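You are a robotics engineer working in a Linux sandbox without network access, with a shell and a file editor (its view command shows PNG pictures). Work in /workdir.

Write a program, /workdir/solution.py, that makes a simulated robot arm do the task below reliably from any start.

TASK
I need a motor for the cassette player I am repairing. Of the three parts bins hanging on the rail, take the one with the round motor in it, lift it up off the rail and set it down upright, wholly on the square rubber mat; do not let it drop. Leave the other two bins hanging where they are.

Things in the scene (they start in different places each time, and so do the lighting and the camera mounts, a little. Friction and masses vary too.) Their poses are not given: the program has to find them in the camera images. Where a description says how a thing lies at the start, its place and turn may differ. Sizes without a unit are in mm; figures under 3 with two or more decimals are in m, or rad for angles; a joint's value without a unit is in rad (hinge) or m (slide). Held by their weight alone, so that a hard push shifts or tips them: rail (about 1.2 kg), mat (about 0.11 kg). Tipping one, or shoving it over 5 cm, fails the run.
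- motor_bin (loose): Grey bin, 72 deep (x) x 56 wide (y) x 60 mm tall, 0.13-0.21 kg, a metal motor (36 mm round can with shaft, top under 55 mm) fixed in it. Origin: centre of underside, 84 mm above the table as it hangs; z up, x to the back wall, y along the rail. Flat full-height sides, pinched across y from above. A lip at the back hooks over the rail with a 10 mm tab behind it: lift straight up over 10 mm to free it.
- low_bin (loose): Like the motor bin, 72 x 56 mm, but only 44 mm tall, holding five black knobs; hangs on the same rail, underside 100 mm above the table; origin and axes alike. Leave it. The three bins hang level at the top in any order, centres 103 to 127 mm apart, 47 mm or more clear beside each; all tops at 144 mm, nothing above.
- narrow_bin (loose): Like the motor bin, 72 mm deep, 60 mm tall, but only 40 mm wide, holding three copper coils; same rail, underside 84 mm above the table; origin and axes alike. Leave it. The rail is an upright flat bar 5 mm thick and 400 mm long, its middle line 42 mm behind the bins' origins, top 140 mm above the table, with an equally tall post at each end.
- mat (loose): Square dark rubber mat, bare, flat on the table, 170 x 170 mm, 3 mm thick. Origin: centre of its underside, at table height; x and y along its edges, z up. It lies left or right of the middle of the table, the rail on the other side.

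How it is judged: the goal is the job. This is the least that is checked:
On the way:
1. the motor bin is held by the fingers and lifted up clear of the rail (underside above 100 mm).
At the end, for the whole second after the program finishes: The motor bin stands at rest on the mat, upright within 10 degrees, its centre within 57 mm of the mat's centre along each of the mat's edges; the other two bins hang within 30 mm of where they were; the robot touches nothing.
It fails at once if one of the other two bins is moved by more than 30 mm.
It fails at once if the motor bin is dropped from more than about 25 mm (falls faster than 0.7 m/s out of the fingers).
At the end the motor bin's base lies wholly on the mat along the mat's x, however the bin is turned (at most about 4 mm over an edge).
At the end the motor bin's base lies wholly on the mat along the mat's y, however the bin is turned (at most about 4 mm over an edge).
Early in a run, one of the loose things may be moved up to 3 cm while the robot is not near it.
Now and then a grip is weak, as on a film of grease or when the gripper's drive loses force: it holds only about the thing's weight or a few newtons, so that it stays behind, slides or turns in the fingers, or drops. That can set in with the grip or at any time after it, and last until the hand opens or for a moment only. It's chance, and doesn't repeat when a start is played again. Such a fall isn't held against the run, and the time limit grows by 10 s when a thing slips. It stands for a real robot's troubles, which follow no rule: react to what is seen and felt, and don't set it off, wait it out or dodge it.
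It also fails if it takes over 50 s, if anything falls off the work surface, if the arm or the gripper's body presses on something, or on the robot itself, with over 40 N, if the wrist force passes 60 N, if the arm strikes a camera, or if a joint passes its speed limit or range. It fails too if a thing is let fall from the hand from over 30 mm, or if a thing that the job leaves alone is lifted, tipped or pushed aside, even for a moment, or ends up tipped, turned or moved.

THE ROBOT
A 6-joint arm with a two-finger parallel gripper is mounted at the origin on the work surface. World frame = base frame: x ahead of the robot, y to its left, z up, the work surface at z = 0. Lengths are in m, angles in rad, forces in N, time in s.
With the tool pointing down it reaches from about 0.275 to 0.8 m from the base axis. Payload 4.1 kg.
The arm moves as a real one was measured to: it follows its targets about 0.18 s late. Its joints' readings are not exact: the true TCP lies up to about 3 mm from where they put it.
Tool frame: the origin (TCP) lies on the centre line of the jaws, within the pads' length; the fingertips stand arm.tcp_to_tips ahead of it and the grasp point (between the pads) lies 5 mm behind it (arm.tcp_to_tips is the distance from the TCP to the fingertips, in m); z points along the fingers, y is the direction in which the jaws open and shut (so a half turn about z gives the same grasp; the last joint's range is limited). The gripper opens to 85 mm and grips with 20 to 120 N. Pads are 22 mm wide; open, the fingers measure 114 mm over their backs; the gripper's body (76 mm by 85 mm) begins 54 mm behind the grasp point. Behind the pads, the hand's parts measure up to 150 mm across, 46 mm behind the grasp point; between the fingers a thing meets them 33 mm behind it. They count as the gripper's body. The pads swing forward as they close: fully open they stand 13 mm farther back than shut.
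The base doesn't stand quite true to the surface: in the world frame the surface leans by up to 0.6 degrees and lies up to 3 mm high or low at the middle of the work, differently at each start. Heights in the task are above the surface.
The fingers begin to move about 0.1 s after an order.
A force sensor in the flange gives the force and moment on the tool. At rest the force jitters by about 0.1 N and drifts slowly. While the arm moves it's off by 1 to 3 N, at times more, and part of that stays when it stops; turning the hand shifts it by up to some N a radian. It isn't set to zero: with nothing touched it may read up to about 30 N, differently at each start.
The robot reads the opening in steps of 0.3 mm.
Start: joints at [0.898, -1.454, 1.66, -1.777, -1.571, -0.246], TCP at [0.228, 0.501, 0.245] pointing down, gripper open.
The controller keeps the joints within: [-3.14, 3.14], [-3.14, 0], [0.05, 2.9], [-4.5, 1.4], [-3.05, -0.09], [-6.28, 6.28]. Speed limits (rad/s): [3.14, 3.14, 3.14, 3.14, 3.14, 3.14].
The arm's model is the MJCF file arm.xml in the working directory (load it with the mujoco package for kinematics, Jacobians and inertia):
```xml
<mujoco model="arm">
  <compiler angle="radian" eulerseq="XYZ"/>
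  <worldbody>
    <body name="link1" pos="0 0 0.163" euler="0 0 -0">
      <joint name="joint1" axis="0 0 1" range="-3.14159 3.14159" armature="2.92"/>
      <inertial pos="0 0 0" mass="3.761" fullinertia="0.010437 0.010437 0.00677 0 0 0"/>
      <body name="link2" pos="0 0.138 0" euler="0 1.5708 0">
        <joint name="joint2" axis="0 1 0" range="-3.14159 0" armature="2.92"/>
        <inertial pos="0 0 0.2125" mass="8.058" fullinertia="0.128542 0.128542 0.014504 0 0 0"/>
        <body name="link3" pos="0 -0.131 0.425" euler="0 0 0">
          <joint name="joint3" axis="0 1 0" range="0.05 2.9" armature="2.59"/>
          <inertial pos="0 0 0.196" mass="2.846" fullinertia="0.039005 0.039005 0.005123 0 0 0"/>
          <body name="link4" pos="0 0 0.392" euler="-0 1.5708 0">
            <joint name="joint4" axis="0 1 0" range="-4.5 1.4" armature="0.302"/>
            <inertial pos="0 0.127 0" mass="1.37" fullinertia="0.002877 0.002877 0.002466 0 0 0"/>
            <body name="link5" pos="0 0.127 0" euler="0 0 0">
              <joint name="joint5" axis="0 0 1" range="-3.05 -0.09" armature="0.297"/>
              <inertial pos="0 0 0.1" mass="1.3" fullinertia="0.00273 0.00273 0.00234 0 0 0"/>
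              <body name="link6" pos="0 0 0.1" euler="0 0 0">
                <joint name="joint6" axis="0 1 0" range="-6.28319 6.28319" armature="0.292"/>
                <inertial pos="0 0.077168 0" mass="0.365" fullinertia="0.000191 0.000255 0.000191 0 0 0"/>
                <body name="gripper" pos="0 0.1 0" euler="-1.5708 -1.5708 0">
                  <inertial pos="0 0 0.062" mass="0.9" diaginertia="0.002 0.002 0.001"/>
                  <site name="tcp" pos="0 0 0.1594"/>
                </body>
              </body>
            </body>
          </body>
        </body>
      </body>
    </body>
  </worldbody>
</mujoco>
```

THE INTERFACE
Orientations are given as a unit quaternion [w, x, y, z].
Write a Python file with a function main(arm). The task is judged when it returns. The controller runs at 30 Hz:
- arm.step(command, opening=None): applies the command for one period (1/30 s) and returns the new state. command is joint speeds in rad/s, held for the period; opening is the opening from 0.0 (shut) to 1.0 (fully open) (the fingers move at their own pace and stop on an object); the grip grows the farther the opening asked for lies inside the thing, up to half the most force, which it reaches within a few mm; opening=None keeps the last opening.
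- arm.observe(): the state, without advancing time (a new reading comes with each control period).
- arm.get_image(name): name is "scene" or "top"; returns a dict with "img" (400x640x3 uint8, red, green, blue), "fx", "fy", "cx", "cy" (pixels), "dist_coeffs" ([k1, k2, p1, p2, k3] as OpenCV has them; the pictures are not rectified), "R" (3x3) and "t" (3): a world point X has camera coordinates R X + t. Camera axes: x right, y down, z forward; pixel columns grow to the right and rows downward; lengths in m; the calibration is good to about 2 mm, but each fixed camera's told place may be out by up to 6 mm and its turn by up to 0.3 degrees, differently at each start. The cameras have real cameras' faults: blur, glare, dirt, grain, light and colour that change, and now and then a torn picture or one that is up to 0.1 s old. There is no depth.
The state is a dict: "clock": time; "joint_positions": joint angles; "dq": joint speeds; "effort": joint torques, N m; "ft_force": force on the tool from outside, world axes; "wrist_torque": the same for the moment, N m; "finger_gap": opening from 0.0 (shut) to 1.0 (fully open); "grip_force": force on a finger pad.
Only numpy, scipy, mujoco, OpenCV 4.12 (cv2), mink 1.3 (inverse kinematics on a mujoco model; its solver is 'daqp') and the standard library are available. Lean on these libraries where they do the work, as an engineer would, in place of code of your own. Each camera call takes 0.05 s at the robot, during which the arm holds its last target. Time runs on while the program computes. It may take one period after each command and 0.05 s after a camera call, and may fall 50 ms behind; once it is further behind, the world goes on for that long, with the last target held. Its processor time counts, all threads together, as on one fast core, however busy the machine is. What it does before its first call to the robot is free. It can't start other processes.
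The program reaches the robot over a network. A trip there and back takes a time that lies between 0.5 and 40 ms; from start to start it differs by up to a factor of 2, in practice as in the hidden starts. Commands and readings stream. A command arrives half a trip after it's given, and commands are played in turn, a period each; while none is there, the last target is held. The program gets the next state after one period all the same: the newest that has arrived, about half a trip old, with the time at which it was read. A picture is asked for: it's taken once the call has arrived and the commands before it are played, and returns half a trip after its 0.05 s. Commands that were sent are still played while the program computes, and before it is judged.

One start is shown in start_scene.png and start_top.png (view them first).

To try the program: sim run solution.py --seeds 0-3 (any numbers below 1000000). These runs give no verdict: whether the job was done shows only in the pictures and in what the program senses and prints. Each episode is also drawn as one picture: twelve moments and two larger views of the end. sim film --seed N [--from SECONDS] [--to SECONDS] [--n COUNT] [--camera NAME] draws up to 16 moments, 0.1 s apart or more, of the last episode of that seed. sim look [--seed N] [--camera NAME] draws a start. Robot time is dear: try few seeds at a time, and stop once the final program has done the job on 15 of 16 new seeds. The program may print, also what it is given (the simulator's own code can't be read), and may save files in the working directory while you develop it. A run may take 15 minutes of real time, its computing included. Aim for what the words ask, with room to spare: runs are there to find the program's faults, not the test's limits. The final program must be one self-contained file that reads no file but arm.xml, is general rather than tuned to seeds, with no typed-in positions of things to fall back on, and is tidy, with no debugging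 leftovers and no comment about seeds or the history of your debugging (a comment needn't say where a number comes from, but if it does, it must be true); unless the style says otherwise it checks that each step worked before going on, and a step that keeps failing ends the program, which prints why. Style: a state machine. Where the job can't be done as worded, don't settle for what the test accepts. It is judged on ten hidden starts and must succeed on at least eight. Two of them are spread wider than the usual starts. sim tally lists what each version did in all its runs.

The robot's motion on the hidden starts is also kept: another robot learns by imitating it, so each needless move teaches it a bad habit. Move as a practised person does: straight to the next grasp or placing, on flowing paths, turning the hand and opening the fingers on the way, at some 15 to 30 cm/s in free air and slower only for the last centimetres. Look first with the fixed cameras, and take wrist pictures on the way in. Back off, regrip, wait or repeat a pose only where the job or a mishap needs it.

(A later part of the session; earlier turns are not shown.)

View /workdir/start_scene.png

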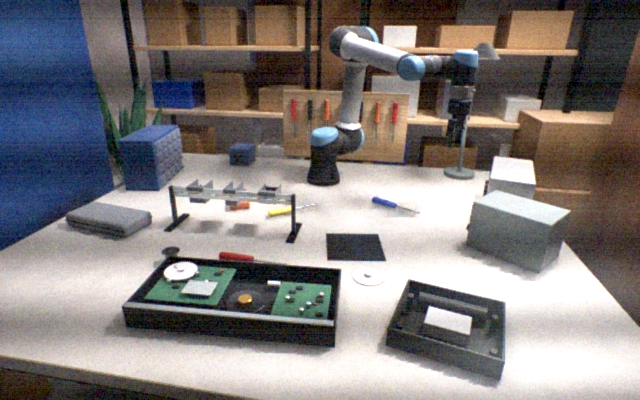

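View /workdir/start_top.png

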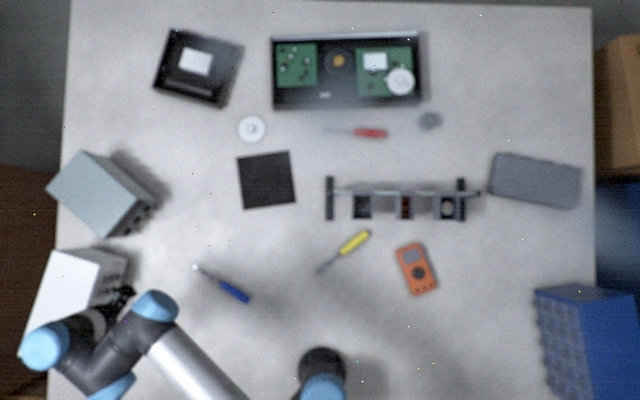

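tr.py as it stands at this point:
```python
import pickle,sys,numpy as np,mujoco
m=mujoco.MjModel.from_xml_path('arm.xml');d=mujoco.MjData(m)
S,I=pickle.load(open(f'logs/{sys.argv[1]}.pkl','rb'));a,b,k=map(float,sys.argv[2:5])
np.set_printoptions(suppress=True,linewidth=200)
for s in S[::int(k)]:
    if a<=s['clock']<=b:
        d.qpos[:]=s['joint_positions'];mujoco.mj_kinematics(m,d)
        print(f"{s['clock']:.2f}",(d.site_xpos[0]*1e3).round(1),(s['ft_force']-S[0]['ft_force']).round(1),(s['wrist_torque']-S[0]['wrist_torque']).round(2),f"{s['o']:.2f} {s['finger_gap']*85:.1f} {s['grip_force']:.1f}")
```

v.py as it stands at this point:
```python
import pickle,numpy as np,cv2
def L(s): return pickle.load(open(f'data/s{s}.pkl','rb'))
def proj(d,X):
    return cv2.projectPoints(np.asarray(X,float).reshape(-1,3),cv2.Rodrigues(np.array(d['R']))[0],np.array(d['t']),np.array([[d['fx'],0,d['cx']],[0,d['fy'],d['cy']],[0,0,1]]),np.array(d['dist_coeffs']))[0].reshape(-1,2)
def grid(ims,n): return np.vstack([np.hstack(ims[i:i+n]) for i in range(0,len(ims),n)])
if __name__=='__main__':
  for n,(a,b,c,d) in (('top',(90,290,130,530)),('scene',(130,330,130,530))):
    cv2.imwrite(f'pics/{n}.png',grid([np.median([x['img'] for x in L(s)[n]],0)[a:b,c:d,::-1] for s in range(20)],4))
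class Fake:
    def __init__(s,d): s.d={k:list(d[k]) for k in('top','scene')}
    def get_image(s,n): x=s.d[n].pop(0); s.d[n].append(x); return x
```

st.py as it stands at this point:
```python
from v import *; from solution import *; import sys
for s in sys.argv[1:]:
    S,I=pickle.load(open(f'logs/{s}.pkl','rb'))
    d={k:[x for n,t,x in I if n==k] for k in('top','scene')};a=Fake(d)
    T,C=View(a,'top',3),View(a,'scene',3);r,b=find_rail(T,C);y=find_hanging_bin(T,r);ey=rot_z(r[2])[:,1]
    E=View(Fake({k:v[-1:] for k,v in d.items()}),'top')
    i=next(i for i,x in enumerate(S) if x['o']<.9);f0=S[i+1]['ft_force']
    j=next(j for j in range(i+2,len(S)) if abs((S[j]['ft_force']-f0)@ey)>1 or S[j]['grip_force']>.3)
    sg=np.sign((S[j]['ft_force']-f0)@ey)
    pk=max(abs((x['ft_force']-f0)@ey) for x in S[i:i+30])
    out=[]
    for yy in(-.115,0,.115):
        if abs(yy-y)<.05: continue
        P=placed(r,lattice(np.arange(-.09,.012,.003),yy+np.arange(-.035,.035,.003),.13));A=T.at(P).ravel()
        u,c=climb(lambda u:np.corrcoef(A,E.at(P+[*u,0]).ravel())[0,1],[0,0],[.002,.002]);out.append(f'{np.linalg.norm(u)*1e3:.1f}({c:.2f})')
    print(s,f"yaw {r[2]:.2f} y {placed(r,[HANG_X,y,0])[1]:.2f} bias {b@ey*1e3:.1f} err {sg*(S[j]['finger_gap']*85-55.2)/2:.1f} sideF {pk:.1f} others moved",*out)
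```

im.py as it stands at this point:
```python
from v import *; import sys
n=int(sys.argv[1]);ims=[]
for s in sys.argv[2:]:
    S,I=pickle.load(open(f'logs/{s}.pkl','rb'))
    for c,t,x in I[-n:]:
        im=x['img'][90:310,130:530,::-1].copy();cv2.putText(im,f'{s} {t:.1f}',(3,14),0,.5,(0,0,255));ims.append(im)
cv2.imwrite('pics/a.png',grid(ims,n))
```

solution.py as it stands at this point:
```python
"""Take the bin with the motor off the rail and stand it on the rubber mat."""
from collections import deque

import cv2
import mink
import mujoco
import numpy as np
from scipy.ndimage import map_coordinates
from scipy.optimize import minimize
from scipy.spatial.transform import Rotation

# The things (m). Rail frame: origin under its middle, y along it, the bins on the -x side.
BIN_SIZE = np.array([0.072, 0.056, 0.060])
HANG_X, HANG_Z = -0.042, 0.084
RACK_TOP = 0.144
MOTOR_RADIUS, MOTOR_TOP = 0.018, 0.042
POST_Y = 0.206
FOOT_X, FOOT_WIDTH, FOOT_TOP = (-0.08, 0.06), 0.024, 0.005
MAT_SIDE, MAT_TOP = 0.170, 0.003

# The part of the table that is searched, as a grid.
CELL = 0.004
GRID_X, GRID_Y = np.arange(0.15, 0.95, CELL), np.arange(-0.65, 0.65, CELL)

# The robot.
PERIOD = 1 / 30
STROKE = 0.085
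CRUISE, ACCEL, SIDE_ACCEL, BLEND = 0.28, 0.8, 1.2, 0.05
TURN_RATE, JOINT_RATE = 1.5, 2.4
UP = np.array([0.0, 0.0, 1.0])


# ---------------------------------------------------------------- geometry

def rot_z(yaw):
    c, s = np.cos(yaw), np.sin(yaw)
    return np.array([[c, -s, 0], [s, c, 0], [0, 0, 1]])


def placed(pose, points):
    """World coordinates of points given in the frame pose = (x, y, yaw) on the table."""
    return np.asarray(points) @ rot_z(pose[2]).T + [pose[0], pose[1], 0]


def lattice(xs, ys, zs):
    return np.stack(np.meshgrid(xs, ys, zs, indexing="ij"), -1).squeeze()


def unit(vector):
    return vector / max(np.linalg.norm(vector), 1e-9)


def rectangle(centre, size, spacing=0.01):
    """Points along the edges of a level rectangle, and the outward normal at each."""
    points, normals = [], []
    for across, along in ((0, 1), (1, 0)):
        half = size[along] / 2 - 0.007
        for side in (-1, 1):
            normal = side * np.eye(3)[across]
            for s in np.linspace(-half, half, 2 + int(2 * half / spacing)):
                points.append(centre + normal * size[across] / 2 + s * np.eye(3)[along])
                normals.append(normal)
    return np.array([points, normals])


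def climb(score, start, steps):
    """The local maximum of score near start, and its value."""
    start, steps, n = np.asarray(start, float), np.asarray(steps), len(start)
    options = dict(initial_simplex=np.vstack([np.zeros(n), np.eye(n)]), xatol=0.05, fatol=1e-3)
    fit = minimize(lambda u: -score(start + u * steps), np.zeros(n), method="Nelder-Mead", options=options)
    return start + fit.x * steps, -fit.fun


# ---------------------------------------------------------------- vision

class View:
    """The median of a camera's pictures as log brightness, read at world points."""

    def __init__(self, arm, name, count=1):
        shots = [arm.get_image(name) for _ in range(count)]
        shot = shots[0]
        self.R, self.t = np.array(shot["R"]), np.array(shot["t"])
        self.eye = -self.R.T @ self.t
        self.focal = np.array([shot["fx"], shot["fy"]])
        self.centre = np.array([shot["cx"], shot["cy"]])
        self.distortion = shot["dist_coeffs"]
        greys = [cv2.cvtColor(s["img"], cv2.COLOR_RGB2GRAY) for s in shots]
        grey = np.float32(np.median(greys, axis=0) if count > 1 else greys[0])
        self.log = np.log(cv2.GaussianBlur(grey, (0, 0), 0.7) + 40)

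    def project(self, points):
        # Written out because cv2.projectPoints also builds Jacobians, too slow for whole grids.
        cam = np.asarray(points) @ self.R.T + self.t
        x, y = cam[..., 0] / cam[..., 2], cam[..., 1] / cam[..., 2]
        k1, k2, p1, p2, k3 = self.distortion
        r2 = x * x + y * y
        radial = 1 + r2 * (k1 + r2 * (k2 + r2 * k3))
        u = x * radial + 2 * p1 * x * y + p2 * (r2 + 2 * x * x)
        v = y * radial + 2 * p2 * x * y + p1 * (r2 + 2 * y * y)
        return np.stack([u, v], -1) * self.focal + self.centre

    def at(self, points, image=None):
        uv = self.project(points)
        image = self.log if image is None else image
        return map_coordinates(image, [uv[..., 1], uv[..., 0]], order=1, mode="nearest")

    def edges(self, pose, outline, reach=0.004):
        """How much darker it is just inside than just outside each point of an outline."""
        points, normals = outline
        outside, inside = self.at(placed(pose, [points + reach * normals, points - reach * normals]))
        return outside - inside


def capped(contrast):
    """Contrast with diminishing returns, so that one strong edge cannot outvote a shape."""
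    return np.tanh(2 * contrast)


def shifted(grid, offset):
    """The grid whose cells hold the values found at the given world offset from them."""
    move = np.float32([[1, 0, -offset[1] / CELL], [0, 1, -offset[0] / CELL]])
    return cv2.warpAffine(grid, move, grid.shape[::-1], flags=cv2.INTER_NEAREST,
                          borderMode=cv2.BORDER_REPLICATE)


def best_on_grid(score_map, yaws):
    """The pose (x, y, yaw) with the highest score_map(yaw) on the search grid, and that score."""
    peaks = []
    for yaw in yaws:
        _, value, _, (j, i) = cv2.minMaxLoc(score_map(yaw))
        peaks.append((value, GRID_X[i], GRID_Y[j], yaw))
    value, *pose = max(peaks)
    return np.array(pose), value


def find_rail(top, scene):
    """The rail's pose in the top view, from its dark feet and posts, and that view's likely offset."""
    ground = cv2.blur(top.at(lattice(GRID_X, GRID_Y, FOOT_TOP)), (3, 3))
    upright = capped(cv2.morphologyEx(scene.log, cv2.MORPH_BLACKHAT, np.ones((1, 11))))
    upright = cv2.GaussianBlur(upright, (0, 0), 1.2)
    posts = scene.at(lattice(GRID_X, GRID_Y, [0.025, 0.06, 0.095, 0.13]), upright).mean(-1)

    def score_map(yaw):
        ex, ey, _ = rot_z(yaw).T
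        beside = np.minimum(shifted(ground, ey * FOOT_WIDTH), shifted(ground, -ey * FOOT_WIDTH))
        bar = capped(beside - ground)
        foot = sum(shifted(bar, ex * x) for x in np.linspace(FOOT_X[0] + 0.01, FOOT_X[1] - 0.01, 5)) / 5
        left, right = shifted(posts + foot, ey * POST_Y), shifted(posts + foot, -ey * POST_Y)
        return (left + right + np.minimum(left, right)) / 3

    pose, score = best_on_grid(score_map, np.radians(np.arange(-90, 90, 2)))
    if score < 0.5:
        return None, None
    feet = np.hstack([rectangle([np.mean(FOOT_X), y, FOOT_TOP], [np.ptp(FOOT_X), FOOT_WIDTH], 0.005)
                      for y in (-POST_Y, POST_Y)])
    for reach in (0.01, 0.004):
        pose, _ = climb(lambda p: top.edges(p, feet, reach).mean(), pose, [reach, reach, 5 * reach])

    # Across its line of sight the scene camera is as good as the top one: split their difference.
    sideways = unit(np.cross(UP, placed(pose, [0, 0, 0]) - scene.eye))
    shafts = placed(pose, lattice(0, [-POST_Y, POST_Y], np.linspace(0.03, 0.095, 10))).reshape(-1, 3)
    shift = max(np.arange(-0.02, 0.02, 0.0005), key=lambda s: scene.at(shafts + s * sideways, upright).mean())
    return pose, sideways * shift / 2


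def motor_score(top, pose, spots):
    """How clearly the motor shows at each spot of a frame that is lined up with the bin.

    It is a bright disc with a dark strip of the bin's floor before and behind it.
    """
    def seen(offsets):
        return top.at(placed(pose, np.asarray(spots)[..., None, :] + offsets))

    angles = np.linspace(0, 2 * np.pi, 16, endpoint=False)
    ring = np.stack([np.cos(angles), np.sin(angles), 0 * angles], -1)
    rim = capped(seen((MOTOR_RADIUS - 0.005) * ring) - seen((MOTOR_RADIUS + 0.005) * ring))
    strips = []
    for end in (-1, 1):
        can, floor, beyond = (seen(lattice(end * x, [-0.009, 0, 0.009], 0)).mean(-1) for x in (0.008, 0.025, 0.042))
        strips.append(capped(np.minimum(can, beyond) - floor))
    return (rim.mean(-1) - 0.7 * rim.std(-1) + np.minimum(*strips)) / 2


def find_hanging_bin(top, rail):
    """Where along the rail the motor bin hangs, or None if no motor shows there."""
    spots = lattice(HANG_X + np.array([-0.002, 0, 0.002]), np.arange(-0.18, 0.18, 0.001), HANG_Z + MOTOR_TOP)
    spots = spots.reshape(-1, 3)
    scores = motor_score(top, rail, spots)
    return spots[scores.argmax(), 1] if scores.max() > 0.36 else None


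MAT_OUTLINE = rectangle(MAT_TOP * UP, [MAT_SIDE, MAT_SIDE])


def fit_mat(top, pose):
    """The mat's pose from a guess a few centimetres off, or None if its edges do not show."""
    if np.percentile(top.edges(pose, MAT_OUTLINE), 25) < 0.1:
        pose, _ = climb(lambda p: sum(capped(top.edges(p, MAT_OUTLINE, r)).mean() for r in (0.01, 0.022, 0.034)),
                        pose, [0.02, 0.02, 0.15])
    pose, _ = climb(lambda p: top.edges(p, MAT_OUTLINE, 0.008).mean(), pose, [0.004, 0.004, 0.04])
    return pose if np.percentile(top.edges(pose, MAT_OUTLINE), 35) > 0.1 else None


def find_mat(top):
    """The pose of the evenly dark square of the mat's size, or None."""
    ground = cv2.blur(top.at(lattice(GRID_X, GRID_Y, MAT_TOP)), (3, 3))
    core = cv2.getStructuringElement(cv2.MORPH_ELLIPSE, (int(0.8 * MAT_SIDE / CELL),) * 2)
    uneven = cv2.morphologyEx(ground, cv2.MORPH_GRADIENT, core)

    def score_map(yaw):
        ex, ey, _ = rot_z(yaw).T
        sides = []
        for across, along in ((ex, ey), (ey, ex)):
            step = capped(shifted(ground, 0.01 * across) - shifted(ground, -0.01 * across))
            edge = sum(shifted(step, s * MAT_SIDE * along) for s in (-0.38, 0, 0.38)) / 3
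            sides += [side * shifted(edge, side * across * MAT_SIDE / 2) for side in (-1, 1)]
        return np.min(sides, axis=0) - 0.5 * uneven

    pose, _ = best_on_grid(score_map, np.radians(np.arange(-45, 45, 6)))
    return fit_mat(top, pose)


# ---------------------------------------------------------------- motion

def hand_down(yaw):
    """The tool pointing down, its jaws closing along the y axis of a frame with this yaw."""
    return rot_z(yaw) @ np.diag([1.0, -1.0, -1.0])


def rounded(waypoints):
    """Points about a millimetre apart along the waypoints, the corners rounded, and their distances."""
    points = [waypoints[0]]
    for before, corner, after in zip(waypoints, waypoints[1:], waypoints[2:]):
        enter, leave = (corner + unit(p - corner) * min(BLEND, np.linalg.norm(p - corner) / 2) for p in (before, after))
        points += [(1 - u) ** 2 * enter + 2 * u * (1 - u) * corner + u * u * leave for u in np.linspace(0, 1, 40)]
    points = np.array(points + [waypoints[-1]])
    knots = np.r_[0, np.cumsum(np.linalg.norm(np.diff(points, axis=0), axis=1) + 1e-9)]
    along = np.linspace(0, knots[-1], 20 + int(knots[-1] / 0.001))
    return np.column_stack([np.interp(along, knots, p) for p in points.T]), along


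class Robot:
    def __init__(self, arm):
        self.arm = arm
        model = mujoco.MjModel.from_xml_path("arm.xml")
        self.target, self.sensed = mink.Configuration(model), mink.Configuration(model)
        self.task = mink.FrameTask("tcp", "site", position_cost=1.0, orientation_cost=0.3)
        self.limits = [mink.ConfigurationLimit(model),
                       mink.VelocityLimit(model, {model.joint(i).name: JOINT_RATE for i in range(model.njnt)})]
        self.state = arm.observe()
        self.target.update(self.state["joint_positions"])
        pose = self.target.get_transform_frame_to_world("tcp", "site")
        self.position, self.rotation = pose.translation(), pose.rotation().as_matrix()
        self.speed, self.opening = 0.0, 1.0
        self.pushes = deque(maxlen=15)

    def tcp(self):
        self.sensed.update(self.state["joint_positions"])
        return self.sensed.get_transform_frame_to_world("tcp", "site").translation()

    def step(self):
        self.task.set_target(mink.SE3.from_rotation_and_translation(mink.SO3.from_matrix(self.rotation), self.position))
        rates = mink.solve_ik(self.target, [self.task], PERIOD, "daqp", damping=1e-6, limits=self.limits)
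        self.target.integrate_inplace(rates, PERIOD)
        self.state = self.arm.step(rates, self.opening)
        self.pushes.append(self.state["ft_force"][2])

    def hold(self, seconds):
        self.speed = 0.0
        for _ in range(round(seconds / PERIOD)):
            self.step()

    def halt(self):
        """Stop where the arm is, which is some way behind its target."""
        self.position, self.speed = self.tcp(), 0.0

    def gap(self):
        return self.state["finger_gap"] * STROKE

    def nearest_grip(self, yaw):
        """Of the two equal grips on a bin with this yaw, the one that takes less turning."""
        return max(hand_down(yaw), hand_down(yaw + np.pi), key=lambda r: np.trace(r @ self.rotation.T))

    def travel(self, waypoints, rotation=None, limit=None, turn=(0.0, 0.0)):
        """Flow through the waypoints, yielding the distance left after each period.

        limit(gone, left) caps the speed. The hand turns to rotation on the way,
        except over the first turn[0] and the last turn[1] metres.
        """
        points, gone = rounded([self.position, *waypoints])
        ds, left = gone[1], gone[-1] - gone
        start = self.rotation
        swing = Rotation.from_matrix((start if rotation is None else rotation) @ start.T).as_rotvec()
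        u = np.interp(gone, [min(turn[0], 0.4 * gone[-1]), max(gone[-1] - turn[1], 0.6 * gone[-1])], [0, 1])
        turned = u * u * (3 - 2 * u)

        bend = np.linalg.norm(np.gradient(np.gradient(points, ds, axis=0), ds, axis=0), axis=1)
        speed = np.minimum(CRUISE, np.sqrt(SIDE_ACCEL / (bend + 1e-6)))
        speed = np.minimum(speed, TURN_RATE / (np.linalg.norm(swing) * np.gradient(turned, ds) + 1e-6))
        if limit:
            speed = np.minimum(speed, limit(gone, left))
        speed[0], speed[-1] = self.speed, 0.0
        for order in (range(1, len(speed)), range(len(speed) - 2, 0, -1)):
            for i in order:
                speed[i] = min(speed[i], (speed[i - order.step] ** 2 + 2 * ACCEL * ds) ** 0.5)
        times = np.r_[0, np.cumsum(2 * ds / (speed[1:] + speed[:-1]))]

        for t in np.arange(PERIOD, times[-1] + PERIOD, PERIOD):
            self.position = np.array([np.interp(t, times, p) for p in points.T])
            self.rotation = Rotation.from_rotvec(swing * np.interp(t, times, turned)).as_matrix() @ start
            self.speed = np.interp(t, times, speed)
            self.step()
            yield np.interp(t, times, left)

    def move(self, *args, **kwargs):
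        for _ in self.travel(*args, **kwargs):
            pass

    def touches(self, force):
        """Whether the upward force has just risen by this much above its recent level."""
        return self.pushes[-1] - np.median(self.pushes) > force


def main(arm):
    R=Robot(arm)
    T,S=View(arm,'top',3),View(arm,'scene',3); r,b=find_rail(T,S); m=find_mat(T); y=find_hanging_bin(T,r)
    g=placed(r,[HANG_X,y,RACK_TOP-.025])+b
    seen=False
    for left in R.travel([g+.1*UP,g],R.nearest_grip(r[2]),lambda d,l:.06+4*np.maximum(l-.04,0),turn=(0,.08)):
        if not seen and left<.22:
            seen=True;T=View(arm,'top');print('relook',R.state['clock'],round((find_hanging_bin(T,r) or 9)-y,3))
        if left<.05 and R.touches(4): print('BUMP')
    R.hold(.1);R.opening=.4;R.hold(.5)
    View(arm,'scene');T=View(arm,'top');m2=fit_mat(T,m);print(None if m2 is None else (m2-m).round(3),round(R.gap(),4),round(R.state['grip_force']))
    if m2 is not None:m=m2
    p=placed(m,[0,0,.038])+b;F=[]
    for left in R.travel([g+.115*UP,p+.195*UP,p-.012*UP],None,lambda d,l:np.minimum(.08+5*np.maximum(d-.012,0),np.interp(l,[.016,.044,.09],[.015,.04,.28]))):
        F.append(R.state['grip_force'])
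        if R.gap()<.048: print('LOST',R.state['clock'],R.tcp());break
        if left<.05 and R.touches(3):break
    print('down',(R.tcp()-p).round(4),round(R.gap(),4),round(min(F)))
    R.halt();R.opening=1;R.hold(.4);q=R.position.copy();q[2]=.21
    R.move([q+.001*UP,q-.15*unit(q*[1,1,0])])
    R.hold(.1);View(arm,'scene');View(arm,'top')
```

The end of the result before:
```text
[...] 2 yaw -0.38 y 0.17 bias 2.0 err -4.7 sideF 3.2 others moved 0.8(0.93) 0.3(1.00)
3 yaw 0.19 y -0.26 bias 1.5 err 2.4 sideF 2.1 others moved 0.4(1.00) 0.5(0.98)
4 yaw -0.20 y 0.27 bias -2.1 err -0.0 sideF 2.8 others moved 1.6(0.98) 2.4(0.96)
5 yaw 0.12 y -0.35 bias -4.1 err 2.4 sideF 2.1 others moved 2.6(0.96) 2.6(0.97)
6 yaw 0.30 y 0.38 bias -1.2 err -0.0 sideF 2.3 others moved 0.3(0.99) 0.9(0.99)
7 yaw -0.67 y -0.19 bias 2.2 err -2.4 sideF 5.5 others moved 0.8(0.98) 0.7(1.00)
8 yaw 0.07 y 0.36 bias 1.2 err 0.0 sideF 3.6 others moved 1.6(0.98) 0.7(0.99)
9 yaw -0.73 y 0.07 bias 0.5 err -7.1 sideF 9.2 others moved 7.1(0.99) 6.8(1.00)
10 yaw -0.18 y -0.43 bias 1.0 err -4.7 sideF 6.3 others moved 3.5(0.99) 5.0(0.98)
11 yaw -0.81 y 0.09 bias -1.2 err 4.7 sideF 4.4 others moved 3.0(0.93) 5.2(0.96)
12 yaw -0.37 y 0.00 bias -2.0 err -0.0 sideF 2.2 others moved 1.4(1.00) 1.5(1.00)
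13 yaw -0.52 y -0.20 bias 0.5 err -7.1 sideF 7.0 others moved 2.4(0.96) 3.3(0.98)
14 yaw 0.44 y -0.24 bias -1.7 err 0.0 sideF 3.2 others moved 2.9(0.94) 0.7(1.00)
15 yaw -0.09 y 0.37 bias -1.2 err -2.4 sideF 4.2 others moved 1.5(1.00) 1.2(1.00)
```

```bash
cd /workdir; python - <<'E'
s=open('st.py').read()
s=s.replace("""    for yy in(-.115,0,.115):
        if abs(yy-y)<.05: continue
""","""    for yy in(-.115,0,.115,-.206,.206,9):
        if abs(yy-y)<.05: continue
""").replace(";A=T.at(P).ravel()","""
        if abs(yy)>.2: P=placed(r,lattice(np.arange(.015,.08,.003),yy+np.arange(-.03,.03,.003),.005));out.append('|')
        if yy==9: P=lattice(np.arange(.82,.98,.004),np.arange(-.25,.15,.004),0)
        A=T.at(P).ravel()""").replace("{np.linalg.norm(u)*1e3:.1f}({c:.2f})","({u@rot_z(r[2])[:2,0]*1e3:.1f},{u@ey[:2]*1e3:.1f})")
open('st.py','w').write(s)
E
python st.py $(seq 0 15); python tr.py 9 3.8 5.4 1;python tr.py 13 4.9 5.4 1
```

```text
0 yaw -0.39 y 0.34 bias -0.7 err 7.1 sideF 4.9 others moved (1.7,3.3) (0.3,2.4) | (3.6,5.4) | (0.9,3.1) | (0.0,0.0)
1 yaw 0.31 y -0.07 bias -7.0 err 0.0 sideF 1.8 others moved (1.9,0.3) (2.0,-1.3) | (0.6,0.9) | (-7.3,-0.2) | (1.0,-0.8)
2 yaw -0.38 y 0.17 bias 2.0 err -4.7 sideF 3.2 others moved (-0.6,-0.5) (0.2,0.3) | (0.2,0.0) | (0.2,0.2) | (-0.0,-0.1)
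3 yaw 0.19 y -0.26 bias 1.5 err 2.4 sideF 2.1 others moved (0.2,-0.3) (-0.2,0.5) | (0.2,-0.1) | (-6.2,-15.0) | (-0.0,0.0)
4 yaw -0.20 y 0.27 bias -2.1 err -0.0 sideF 2.8 others moved (1.2,1.1) (2.4,0.0) | (0.1,1.3) | (-0.8,2.8) | (0.4,-0.2)
5 yaw 0.12 y -0.35 bias -4.1 err 2.4 sideF 2.1 others moved (-2.6,0.2) (-2.3,-1.2) | (0.1,-0.1) | (-0.4,-0.2) | (0.0,0.0)
6 yaw 0.30 y 0.38 bias -1.2 err -0.0 sideF 2.3 others moved (0.1,-0.2) (-0.8,0.5) | (-0.5,0.0) | (0.9,0.5) | (0.1,0.1)
7 yaw -0.67 y -0.19 bias 2.2 err -2.4 sideF 5.5 others moved (0.5,0.7) (-0.4,0.6) | (-0.3,0.6) | (0.2,0.5) | (0.0,0.0)
8 yaw 0.07 y 0.36 bias 1.2 err 0.0 sideF 3.6 others moved (1.5,0.4) (0.6,0.4) | (0.3,0.0) | (1.7,0.3) | (0.1,0.2)
9 yaw -0.73 y 0.07 bias 0.5 err -7.1 sideF 9.2 others moved (0.4,7.1) (0.8,6.8) | (-6.0,5.9) | (2.1,6.2) | (0.1,0.1)
10 yaw -0.18 y -0.43 bias 1.0 err -4.7 sideF 6.3 others moved (1.3,3.3) (4.6,1.9) | (0.5,1.0) | (0.9,0.7) | (-0.1,-0.1)
11 yaw -0.81 y 0.09 bias -1.2 err 4.7 sideF 4.4 others moved (3.0,0.0) (-3.6,-3.8) | (0.8,-2.1) | (-2.6,-1.9) | (1.2,1.3)
12 yaw -0.37 y 0.00 bias -2.0 err -0.0 sideF 2.2 others moved (-0.1,1.4) (-0.2,1.4) | (-0.6,1.2) | (0.5,1.2) | (0.0,0.0)
13 yaw -0.52 y -0.20 bias 0.5 err -7.1 sideF 7.0 others moved (-0.8,2.2) (-1.4,3.0) | (-0.1,2.3) | (0.1,2.4) | (-0.1,0.0)
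14 yaw 0.44 y -0.24 bias -1.7 err 0.0 sideF 3.2 others moved (2.6,1.3) (0.6,0.4) | (-0.5,0.4) | (0.3,0.5) | (0.1,0.0)
15 yaw -0.09 y 0.37 bias -1.2 err -2.4 sideF 4.2 others moved (-0.4,1.4) (0.0,1.2) | (-0.3,1.4) | (0.4,1.3) | (0.0,0.0)
3.82 [427.1  69.6 120. ] [-0.4  2.4 -0.7] [ 0.1   0.18 -0.16] 0.40 85.1 0.0
3.85 [427.1  69.6 119.7] [-0.6  2.2 -0.8] [ 0.1   0.18 -0.17] 0.40 82.7 0.0
3.88 [427.1  69.6 119.5] [-0.6  2.5 -0.5] [ 0.09  0.17 -0.18] 0.40 78.3 0.0
3.92 [427.1  69.6 119.3] [-0.6  2.2 -0.3] [ 0.1   0.19 -0.17] 0.40 74.1 0.0
3.95 [427.1  69.6 119.2] [-7.5 -3.8  6.2] [-1.56  1.99 -0.13] 0.40 69.4 4.0
3.98 [427.   69.3 119.2] [-4.2 -1.4  4.2] [-0.96  1.16 -0.13] 0.40 64.7 2.4
4.02 [427.1  69.3 119.2] [-3.5  0.   3.7] [-0.75  1.03 -0.14] 0.40 59.9 2.0
4.05 [427.1  69.4 119.2] [-2.5  6.1 15. ] [0.88 0.19 0.18] 0.40 55.2 39.6
4.08 [427.3  69.5 119.3] [-2.3  2.4  6. ] [-0.22  0.8  -0.09] 0.40 55.2 62.4
4.12 [427.3  69.5 119.3] [-2.1  2.6  5.9] [-0.2   0.69 -0.09] 0.40 55.2 62.4
4.15 [427.3  69.5 119.3] [-2.1  2.6  6.2] [-0.22  0.72 -0.09] 0.40 55.2 62.4
4.18 [427.3  69.5 119.3] [-2.4  2.5  5.9] [-0.23  0.74 -0.09] 0.40 55.2 62.4
4.22 [427.3  69.5 119.3] [-2.3  2.5  6.3] [-0.23  0.74 -0.1 ] 0.40 55.2 62.4
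4.37 [427.3  69.5 119.3] [-2.3  2.7  5.8] [-0.23  0.77 -0.09] 0.40 55.2 62.4
4.40 [427.3  69.5 119.3] [-2.2  2.6  5.4] [-0.24  0.68 -0.1 ] 0.40 55.2 62.4
4.43 [427.3  69.5 119.4] [-0.4  2.3  2.4] [-0.24  0.23 -0.08] 0.40 55.2 62.6
4.47 [427.2  69.5 119.6] [ 1.5  1.8 -2.8] [-0.17 -0.24 -0.09] 0.40 55.0 63.6
4.50 [427.1  69.5 120. ] [ 0.5  1.6 -3.4] [-0.15 -0.12 -0.13] 0.40 55.0 63.7
4.53 [427.   69.5 120.9] [ 0.6  1.4 -3.2] [-0.19 -0.13 -0.13] 0.40 55.0 63.7
4.57 [427.   69.5 122.2] [ 0.3  1.6 -2.8] [-0.13 -0.06 -0.14] 0.40 55.0 63.7
4.60 [427.   69.6 124. ] [-0.   2.  -2.9] [-0.07  0.03 -0.14] 0.40 55.0 63.6
4.63 [427.   69.6 126. ] [-0.3  1.9 -3. ] [ 0.    0.08 -0.16] 0.40 55.0 63.6
4.67 [427.   69.6 128.3] [-0.8  2.2 -3.2] [ 0.07  0.15 -0.14] 0.40 55.0 63.6
4.70 [427.   69.6 131. ] [-0.9  2.4 -3. ] [ 0.17  0.27 -0.17] 0.40 55.0 63.6
4.73 [427.   69.6 134.1] [-1.1  2.2 -3.1] [ 0.17  0.31 -0.17] 0.40 55.0 63.6
4.77 [427.   69.6 137.7] [-1.2  2.1 -3. ] [ 0.24  0.35 -0.17] 0.40 55.0 63.8
4.80 [427.   69.7 141.8] [-1.4  3.  -3.4] [ 0.24  0.35 -0.17] 0.40 55.0 63.8
4.83 [427.   69.7 146.7] [-1.2  3.2 -3.3] [ 0.27  0.39 -0.15] 0.40 55.0 63.8
4.87 [427.   69.7 152.3] [-1.3  3.7 -3.1] [ 0.32  0.45 -0.16] 0.40 55.0 63.8
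4.90 [427.1  69.6 158.7] [-0.5  3.3 -2.8] [ 0.07  0.19 -0.18] 0.40 55.0 63.7
4.93 [427.3  69.5 165.8] [-1.7  3.1 -2.9] [ 0.12  0.2  -0.17] 0.40 55.0 63.7
4.97 [427.7  69.3 173.5] [-1.   2.5 -2.3] [ 0.13  0.24 -0.19] 0.40 55.0 63.7
5.00 [428.3  68.9 181.4] [-1.2  2.9 -2.5] [ 0.16  0.25 -0.18] 0.40 55.0 63.7
5.03 [429.2  68.  189.2] [-0.8  2.6 -2.3] [ 0.19  0.28 -0.18] 0.40 55.0 63.7
5.07 [430.6  66.8 196.7] [-1.3  3.6 -1.5] [ 0.2   0.27 -0.18] 0.40 55.0 63.7
5.10 [432.4  65.  203.6] [-1.2  3.5 -1. ] [ 0.19  0.3  -0.16] 0.40 55.0 63.7
5.13 [434.8  62.7 209.8] [-2.3  3.4 -0.8] [ 0.21  0.32 -0.15] 0.40 55.0 63.7
5.17 [437.8  59.8 215.3] [-2.   3.6 -0.5] [ 0.22  0.33 -0.17] 0.40 55.0 63.7
5.20 [441.4  56.2 220. ] [-2.4  3.6 -0.3] [ 0.22  0.31 -0.18] 0.40 55.0 63.7
5.23 [445.8  52.  223.8] [-1.2  3.5 -1.2] [ 0.2   0.31 -0.17] 0.40 55.0 63.7
5.27 [450.7  47.2 226.7] [-1.7  2.5 -1.3] [ 0.19  0.29 -0.19] 0.40 55.0 63.7
5.30 [456.   41.9 228.9] [-0.5  2.9 -2.2] [ 0.16  0.27 -0.16] 0.40 55.0 63.7
5.33 [461.8  36.3 230.5] [-1.   2.5 -1.8] [ 0.16  0.24 -0.19] 0.40 55.0 63.7
5.37 [467.7  30.4 231.5] [-0.6  3.  -1.4] [ 0.12  0.23 -0.17] 0.40 55.0 63.7
5.40 [473.9  24.3 232.3] [-0.4  2.6 -1.6] [ 0.12  0.21 -0.17] 0.40 55.0 63.7
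4.91 [ 535.3 -198.   119.9] [ 2.5 -2.7 -0. ] [ 0.1  -0.33  1.13] 0.40 85.1 0.0
4.94 [ 535.3 -198.   119.6] [ 2.5 -2.8 -0.4] [ 0.07 -0.32  1.13] 0.40 82.7 0.0
4.97 [ 535.3 -198.   119.4] [ 2.4 -2.6  0.2] [ 0.1  -0.32  1.14] 0.40 78.3 0.0
5.01 [ 535.3 -198.   119.3] [ 2.3 -2.8  0.2] [ 0.12 -0.31  1.13] 0.40 74.1 0.0
5.04 [ 535.3 -198.   119.2] [-2.5 -7.6  3.4] [-1.16  0.76  1.09] 0.40 69.4 2.4
5.08 [ 535.3 -198.3  119.3] [ 0.1 -6.9  5. ] [-0.97  0.37  1.13] 0.40 64.7 2.3
5.11 [ 535.3 -198.5  119.4] [ 0.2 -6.3  4.3] [-0.9   0.26  1.11] 0.40 59.9 2.1
5.14 [ 535.3 -198.5  119.4] [-1.2  0.7 18.7] [0.92 0.33 1.28] 0.40 55.2 39.9
5.17 [ 535.4 -198.4  119.6] [ 0.4 -3.9  6.9] [-0.38  0.25  1.14] 0.40 55.0 62.1
5.21 [ 535.4 -198.4  119.6] [ 0.2 -4.   7.1] [-0.4   0.21  1.13] 0.40 55.0 62.2
5.24 [ 535.4 -198.4  119.6] [ 0.4 -4.3  6.5] [-0.4   0.21  1.11] 0.40 55.0 62.2
5.28 [ 535.4 -198.4  119.6] [ 0.5 -3.9  6.7] [-0.41  0.23  1.11] 0.40 55.0 62.2
5.31 [ 535.4 -198.4  119.6] [ 0.6 -4.1  6.6] [-0.39  0.23  1.12] 0.40 55.0 62.2
```

```bash
cd /workdir; python - <<'E'
v=open('vision.txt').read()
v=v.replace('''"""Take the bin with the motor off the rail and stand it on the rubber mat."""''','''"""Take the bin with the motor off the rail and stand it on the rubber mat.

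A state machine: survey -> reach -> grip -> carry -> release -> inspect.
The fixed cameras give the poses; touch centres the grip and ends the setting down.
After a mishap the bin is gripped anew where it hangs or stands.
"""''').replace("import deque","import Counter, deque")
a=v.index('def motor_score'); b=v.index('def find_hanging_bin')
v=v[:a]+'''def disc_score(top, centres):
    """How clearly a bright disc of the motor's size, darker all round, shows at each centre."""
    angles = np.linspace(0, 2 * np.pi, 16, endpoint=False)
    ring = np.stack([np.cos(angles), np.sin(angles), 0 * angles], -1)
    inside, outside = (top.at(centres[..., None, :] + (MOTOR_RADIUS + d) * ring) for d in (-0.005, 0.005))
    rim = capped(inside - outside)
    return rim.mean(-1) - 0.7 * rim.std(-1)


'''+v[b:]
v=v.replace('''    scores = motor_score(top, rail, spots)
''','''    strips = []  # the bin's dark floor, before and behind the motor
    for end in (-1, 1):
        rows = lattice(end * np.array([0.008, 0.025, 0.042]), [-0.009, 0, 0.009], 0)
        can, floor, beyond = top.at(placed(rail, spots[:, None, None] + rows)).mean(-1).T
        strips.append(capped(np.minimum(can, beyond) - floor))
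    scores = (disc_score(top, placed(rail, spots)) + np.minimum(*strips)) / 2
''')
v=v.replace('''MAT_OUTLINE =''','''def find_standing_bin(top, near, radius):
    """The pose of the motor bin standing upright on the table or mat around near, or None."""
    steps = np.arange(-radius, radius, 0.003)
    spots = lattice(near[0] + steps, near[1] + steps, MOTOR_TOP)
    discs = disc_score(top, spots)
    peaks = (discs == cv2.dilate(discs, np.ones((9, 9)))) & (discs > 0.12)
    hollow = rectangle(MOTOR_TOP * UP, BIN_SIZE[:2] - 0.008, 0.005)
    found = [(0.0, None)]
    for i in np.argsort(discs[peaks])[-6:]:
        poses = [np.r_[spots[peaks][i, :2], yaw] for yaw in np.radians(np.arange(-90, 90, 3))]
        walls = [capped(top.edges(pose, hollow)).mean() for pose in poses]
        found.append((min(discs[peaks][i], 2 * max(walls)), poses[np.argmax(walls)]))
    score, pose = max(found, key=lambda f: f[0])
    return pose if score > 0.2 else None


MAT_OUTLINE =''',1)
v=v.replace('''def lattice(''','''def relative(pose, points):
    """The inverse of placed."""
    return (np.asarray(points) - [pose[0], pose[1], 0]) @ rot_z(pose[2])


def lattice(''',1)
a=v.index('# The robot.'); b=v.index('# ----')
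v=v[:a]+'''# The robot (m, rad, s, N).
PERIOD = 1 / 30
STROKE, CLOSING_SPEED, SQUEEZE = 0.085, 0.055, 0.4
HAND_HALF = np.array([0.043, 0.075])
MIN_REACH, MAX_REACH = 0.28, 0.80
CRUISE, ACCEL, SIDE_ACCEL, BLEND = 0.28, 0.8, 1.2, 0.05
TURN_RATE, JOINT_RATE = 1.5, 2.4
GRIP_Z = 0.035  # TCP above the bin's underside
PASS_Z = 0.21  # TCP height at which the empty hand passes over the rack
CARRY_Z = 0.235  # the same with the bin, even one that has slid down in the fingers
MAX_TRIES = 3
UP = np.array([0.0, 0.0, 1.0])


'''+v[b:]
open('vision.txt','w').write(v)
E
cat > job.txt <<'E'

# ---------------------------------------------------------------- the job

class GiveUp(Exception):
    pass


class Job:
    """Each state is a method that returns the next state, or None when the job is done."""

    def __init__(self, arm):
        self.arm, self.robot = arm, Robot(arm)
        self.home = self.robot.position
        self.failures = Counter()
        self.rail = self.mat = None  # poses as the top camera has them
        self.offset = None  # from the top camera's coordinates to the arm's
        self.bin = self.bin_yaw = None  # the middle of its underside, and its heading

    def run(self):
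        state = self.survey
        while state:
            state = state()

    def retry(self, state, reason):
        self.failures[reason] += 1
        if self.failures[reason] >= MAX_TRIES:
            raise GiveUp(f"{reason} ({MAX_TRIES} times)")
        print(f"{reason}; next: {state.__name__}")
        return state

    def grip_point(self):
        return self.bin + self.offset + GRIP_Z * UP

    def locate_on_rail(self, top):
        along = find_hanging_bin(top, self.rail)
        if along is not None:
            self.bin, self.bin_yaw = placed(self.rail, [HANG_X, along, HANG_Z]), self.rail[2]
        return along is not None

    def follow_mat(self, top):
        mat = fit_mat(top, self.mat)
        if mat is not None:
            self.mat = mat

    def rack_clearance(self, points):
        """The level gap between the rack and the hand holding the bin at each point."""
        x, y, _ = relative(self.rail, points).T
        half_x, half_y = np.abs(rot_z(self.bin_yaw - self.rail[2])[:2, :2]) @ HAND_HALF
        front, back, end = HANG_X - BIN_SIZE[0] / 2, 0.01, POST_Y + 0.01
        return np.max([front - x - half_x, x - back - half_x, np.abs(y) - end - half_y], axis=0)

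    def side_moment(self):
        """The wrist's moment about the bin's x axis: it rises if a finger meets a bin lying to its +y."""
        return self.robot.state["wrist_torque"] @ rot_z(self.bin_yaw)[:, 0]

    def survey(self):
        top, scene = View(self.arm, "top", 3), View(self.arm, "scene", 3)
        self.rail, self.offset = find_rail(top, scene)
        if self.rail is None:
            return self.retry(self.survey, "the rail was not found")
        if not self.locate_on_rail(top):
            return self.retry(self.survey, "no bin with a motor was found on the rail")
        self.mat = find_mat(top)
        if self.mat is None:
            return self.retry(self.survey, "the mat was not found")
        return self.reach

    def reach(self):
        """Come down over the bin, with a last look at it before the arm hides it."""
        robot, goal = self.robot, self.grip_point()
        robot.opening = 1.0
        look = self.bin[2] >= HANG_Z and np.linalg.norm((goal - robot.position)[:2]) > 0.14
        moments = deque(maxlen=8)
        for left in robot.travel([np.r_[goal[:2], PASS_Z], goal], robot.nearest_grip(self.bin_yaw),
                                 lambda gone, left: np.interp(left, [0.005, 0.02, 0.032, 0.08], [0.08, 0.05, 0.05, CRUISE]),
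                                 turn=(0.0, 0.07)):
            moments.append(self.side_moment())
            if look and np.linalg.norm((goal - robot.position)[:2]) < 0.11:
                look = False
                self.locate_on_rail(View(self.arm, "top"))
                if np.linalg.norm(self.grip_point() - goal) > 0.004:
                    return self.reach
            if left < 0.06 and robot.touches(4.0):
                robot.halt()
                self.offset = self.offset + 0.01 * np.sign(moments[-1] - moments[0]) * rot_z(self.bin_yaw)[:, 1]
                robot.move([robot.position + 0.03 * UP])
                return self.retry(self.inspect, "a finger bumped on the way down")
        robot.hold(0.1)
        return self.grip

    def grip(self):
        """Close gently. If one finger touches first, follow it, or the bin would drag the rail along."""
        robot = self.robot
        free, shift = [self.side_moment()], None
        for _ in range(round(1.5 / PERIOD)):
            robot.opening = max(SQUEEZE, robot.opening - CLOSING_SPEED * PERIOD / STROKE)
            robot.step()
            slack = robot.gap() - BIN_SIZE[1]
            moment = self.side_moment() - np.median(free)
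            if shift is None and abs(moment) > 0.12 and slack > 0.002:
                shift = np.sign(moment) * slack / 2 * rot_z(self.bin_yaw)[:, 1]
                robot.position, self.offset = robot.position + shift, self.offset + shift
            elif shift is None:
                free.append(self.side_moment())
            if abs(slack) < 0.004 and robot.state["grip_force"] > 15:
                robot.opening = SQUEEZE
                robot.step()
                return self.carry
        robot.opening = 1.0
        robot.hold(0.5)
        return self.retry(self.inspect, "the fingers got no hold on the bin")

    def carry(self):
        """Lift straight up, pass over the rack and come down on the mat until it is felt."""
        robot, start = self.robot, self.robot.position
        self.follow_mat(View(self.arm, "top"))
        goal = placed(self.mat, (MAT_TOP + GRIP_Z) * UP) + self.offset
        line = np.linspace(start, goal, 50)
        by_rack = line[self.rack_clearance(line - self.offset) < 0.02]
        if len(by_rack) == 0:
            way = [start + 0.09 * UP, goal + 0.09 * UP]
        elif np.linalg.norm((by_rack[-1] - goal)[:2]) < 0.08:
            way = [np.r_[start[:2], CARRY_Z], np.r_[goal[:2], CARRY_Z]]
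        else:
            way = [np.r_[start[:2], CARRY_Z], np.r_[by_rack[-1, :2], CARRY_Z], goal + 0.1 * UP]
        overshoot = 0.014

        def limit(gone, left):
            # The last 3 cm are slow: a bin that has slid in the fingers lands that much sooner.
            return np.minimum(np.interp(gone, [0.012, 0.05], [0.08, CRUISE]),
                              np.interp(left - overshoot, [0.003, 0.025, 0.055], [0.013, 0.028, CRUISE]))

        for left in robot.travel(way + [goal - overshoot * UP], limit=limit):
            if robot.gap() < BIN_SIZE[1] - 0.008:
                stayed = np.linalg.norm(robot.tcp() - start) < 0.06
                robot.opening = 1.0
                robot.hold(0.3)
                return self.retry(self.reach if stayed else self.inspect, "the bin slipped out of the fingers")
            if left < 0.1 and robot.touches(2.5 if robot.speed < 0.03 else 6.0):
                robot.halt()
                return self.release
        raise GiveUp("the mat was not felt under the bin")

    def release(self):
        robot = self.robot
        robot.opening = 1.0
        for _ in range(round(1.0 / PERIOD)):
            robot.step()
            if robot.gap() > STROKE - 0.01:
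                return self.inspect
        return self.retry(self.release, "the fingers did not open")

    def inspect(self):
        """Draw the hand up and back out of the top camera's way, and see where the bin is."""
        robot = self.robot
        self.last_spot = spot = robot.position
        level = spot * [1, 1, 0]
        lookout = unit(level) * max(np.linalg.norm(level) - 0.15, MIN_REACH) + PASS_Z * UP
        robot.move([level + PASS_Z * UP, lookout])
        robot.hold(0.1)
        return self.judge(View(self.arm, "top"), 0.05) 

    def search(self):
        pass
E
python - <<'E'
j=open('/workdir/job.txt').read()
j=j[:j.index('    def inspect(self)')]+'''    def withdraw(self):
        """Draw the hand up and back, out of the top camera's way."""
        self.last_spot = self.robot.position * [1, 1, 0]
        lookout = unit(self.last_spot) * max(np.linalg.norm(self.last_spot) - 0.15, MIN_REACH)
        self.robot.move([self.last_spot + PASS_Z * UP, lookout + PASS_Z * UP])
        self.robot.hold(0.1)
        return self.inspect

    def inspect(self):
        """See where the bin is: on the mat, or somewhere it has to be fetched from."""
        top = View(self.arm, "top", 3)
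        pose = find_standing_bin(top, self.last_spot, 0.03)
        if pose is None and self.locate_on_rail(top):
            return self.reach
        if pose is None:
            pose = find_standing_bin(top, self.last_spot, 0.25)
        if pose is None:
            return self.retry(self.stand_clear, "the motor bin is not seen hanging or standing upright")
        self.bin, self.bin_yaw = placed(pose, [0, 0, 0]), pose[2]
        self.follow_mat(top)
        margin = (MAT_SIDE - np.linalg.norm(BIN_SIZE[:2])) / 2 - np.abs(relative(self.mat, self.bin)).max()
        if margin > 0.004:
            print(f"done: the motor bin stands on the mat, about {margin * 1000:.0f} mm or more from its edges")
            return None
        if self.rack_clearance(self.bin) < 0.008:
            raise GiveUp("the bin stands too close to the rack to be gripped without hitting it")
        if not MIN_REACH < np.linalg.norm(self.bin) < MAX_REACH:
            raise GiveUp("the bin stands out of reach")
        return self.retry(self.reach, "the bin is not wholly on the mat")

    def stand_clear(self):
        """Go back to the start, where the arm hides nothing."""
        self.robot.move([self.home])
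        self.robot.hold(0.2)
        return self.inspect


def main(arm):
    try:
        Job(arm).run()
    except GiveUp as reason:
        print(f"stopped: {reason}")
'''
j=j.replace('self.retry(self.inspect,','self.retry(self.withdraw,').replace('else self.inspect,','else self.withdraw,').replace('''0.01:
                return self.inspect''','''0.01:
                return self.withdraw''').replace("and its heading\n","and its heading\n        self.last_spot = None  # where the hand left it\n")
open('/workdir/job.txt','w').write(j)
E
cat vision.txt motion.txt job.txt | sed 's/release -> inspect/release -> withdraw -> inspect/' > solution.py; rm vision.txt motion.txt job.txt
python - <<'E'
s=open('/workdir/solution.py').read()
# straight down when already over the bin; no rise when already high
s=s.replace('''        look = self.bin[2] >= HANG_Z and np.linalg.norm((goal - robot.position)[:2]) > 0.14
        moments = deque(maxlen=8)
        for left in robot.travel([np.r_[goal[:2], PASS_Z], goal], robot.nearest_grip(self.bin_yaw),
                                 lambda gone, left: np.interp(left, [0.005, 0.02, 0.032, 0.08], [0.08, 0.05, 0.05, CRUISE]),
                                 turn=(0.0, 0.07)):
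''','''        away = np.linalg.norm((goal - robot.position)[:2])
        way = [np.r_[goal[:2], PASS_Z], goal] if away > 0.005 else [goal]
        look = self.bin[2] >= HANG_Z and away > 0.14
        moments = deque(maxlen=8)

        def limit(gone, left):
            # Slowest where the fingertips pass the bin's rim.
            return np.interp(left, [0.005, 0.015, 0.03, 0.075], [0.08, 0.05, 0.05, CRUISE])

        for left in robot.travel(way, robot.nearest_grip(self.bin_yaw), limit):
''')
s=s.replace(", limit=None, turn=(0.0, 0.0)):",", limit=None):").replace('''The hand turns to rotation on the way,
        except over the first turn[0] and the last turn[1] metres.''','''The hand turns to rotation before the last stretch.''')
s=s.replace("[min(turn[0], 0.4 * gone[-1]), max(gone[-1] - turn[1], 0.6 * gone[-1])]","[0, max(gone[-1] - last + BLEND / 2, 0.3 * gone[-1])]")
s=s.replace("        points, gone = rounded([self.position, *waypoints])\n        ds, left = gone[1], gone[-1] - gone\n","        waypoints = [self.position, *waypoints]\n        points, gone = rounded(waypoints)\n        ds, left, last = gone[1], gone[-1] - gone, np.linalg.norm(waypoints[-1] - waypoints[-2])\n")
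s=s.replace('''    def move(self, *args, **kwargs):
        for _ in self.travel(*args, **kwargs):''','''    def move(self, waypoints):
        for _ in self.travel(waypoints):''')
s=s.replace('''        self.robot.move([self.last_spot + PASS_Z * UP, lookout + PASS_Z * UP])
''','''        rise = [self.last_spot + PASS_Z * UP] if self.robot.position[2] < PASS_Z - 0.02 else []
        self.robot.move(rise + [lookout + PASS_Z * UP])
''')
s=s.replace('''        self.robot.move([self.home])
''','''        if np.linalg.norm(self.robot.position - self.home) > 0.01:
            self.robot.move([self.home])
''')
open('/workdir/solution.py','w').write(s)
E
cat > t4.py <<'E'
from v import *; import sys
exec(open('solution.py').read().replace("    score, pose = max(found","    print(np.sort([f[0] for f in found])[::-1][:3].round(2),end=' ')\n    score, pose = max(found"))
for s in sys.argv[1:]:
    S,I=pickle.load(open(f'logs/{s}.pkl','rb'))
    d={k:[x for n,t,x in I if n==k] for k in('top','scene')};a=Fake(d)
    T,C=View(a,'top',3),View(a,'scene',3);r,b=find_rail(T,C);m=find_mat(T)
    E=View(Fake({k:v[-1:] for k,v in d.items()}),'top')
    p=find_standing_bin(E,m,.25);q=find_standing_bin(E,r,.2);m2=fit_mat(E,m)
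    print(s,None if p is None or m2 is None else ((p-m2)[:2].round(3),round(p[2]-r[2],2)),find_hanging_bin(E,r))
E
python t4.py $(seq 4 15)
```

```text
[0.51 0.29 0.24] [0.11 0.  ] 4 (array([-0.001,  0.002]), np.float64(-0.01)) None
[0.42 0.23 0.22] [0.19 0.12 0.  ] 5 (array([ 0.   , -0.004]), np.float64(-0.02)) None
[0.55 0.34 0.29] [ 0.18  0.   -0.02] 6 (array([-0.   , -0.002]), np.float64(0.01)) None
[0.47 0.25 0.2 ] [0.24 0.21 0.17] 7 (array([0.002, 0.003]), np.float64(0.1)) None
[0.51 0.43 0.37] [0.15 0.08 0.  ] 8 (array([ 0.002, -0.004]), np.float64(0.04)) None
[0.66 0.36 0.33] [0.3  0.14 0.13] 9 (array([0.006, 0.006]), np.float64(-0.0)) None
[0.57 0.44 0.33] [0.11 0.  ] 10 (array([0.001, 0.004]), np.float64(-0.03)) None
[0.21 0.17 0.15] [0.17 0.  ] 11 (array([-0.004, -0.003]), np.float64(0.03)) None
[0.75 0.27 0.26] [0.31 0.19 0.1 ] 12 (array([0.003, 0.001]), np.float64(-0.05)) None
[0.21 0.16 0.16] [ 0.21  0.   -0.28] 13 (array([-0.177, -0.104]), np.float64(0.94)) None
[0.66 0.29 0.25] [0.2  0.07 0.  ] 14 (array([-0.001,  0.004]), np.float64(-0.02)) None
[0.32 0.26 0.19] [0.15 0.14 0.13] 15 (array([-0.147,  0.035]), np.float64(0.46)) None
```

```bash
cd /workdir; cat > t5.py <<'E'
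from v import *; from solution import *
ims=[];g=np.arange(-.075,.0751,.0006)
for s in range(4,16):
    S,I=pickle.load(open(f'logs/{s}.pkl','rb'))
    d=[x for n,t,x in I if n=='top'];m=find_mat(View(Fake(dict(top=d[-2:],scene=[])),'top'));T=View(Fake(dict(top=d[-1:],scene=[])),'top')
    P=lattice(m[0]-g,m[1]-g,MOTOR_TOP);ims.append(np.dstack([T.at(P,d[-1]['img'][...,k]) for k in(2,1,0)]))
cv2.imwrite('pics/a.png',grid(ims,6))
E
python t5.py
```

View /workdir/pics/a.png

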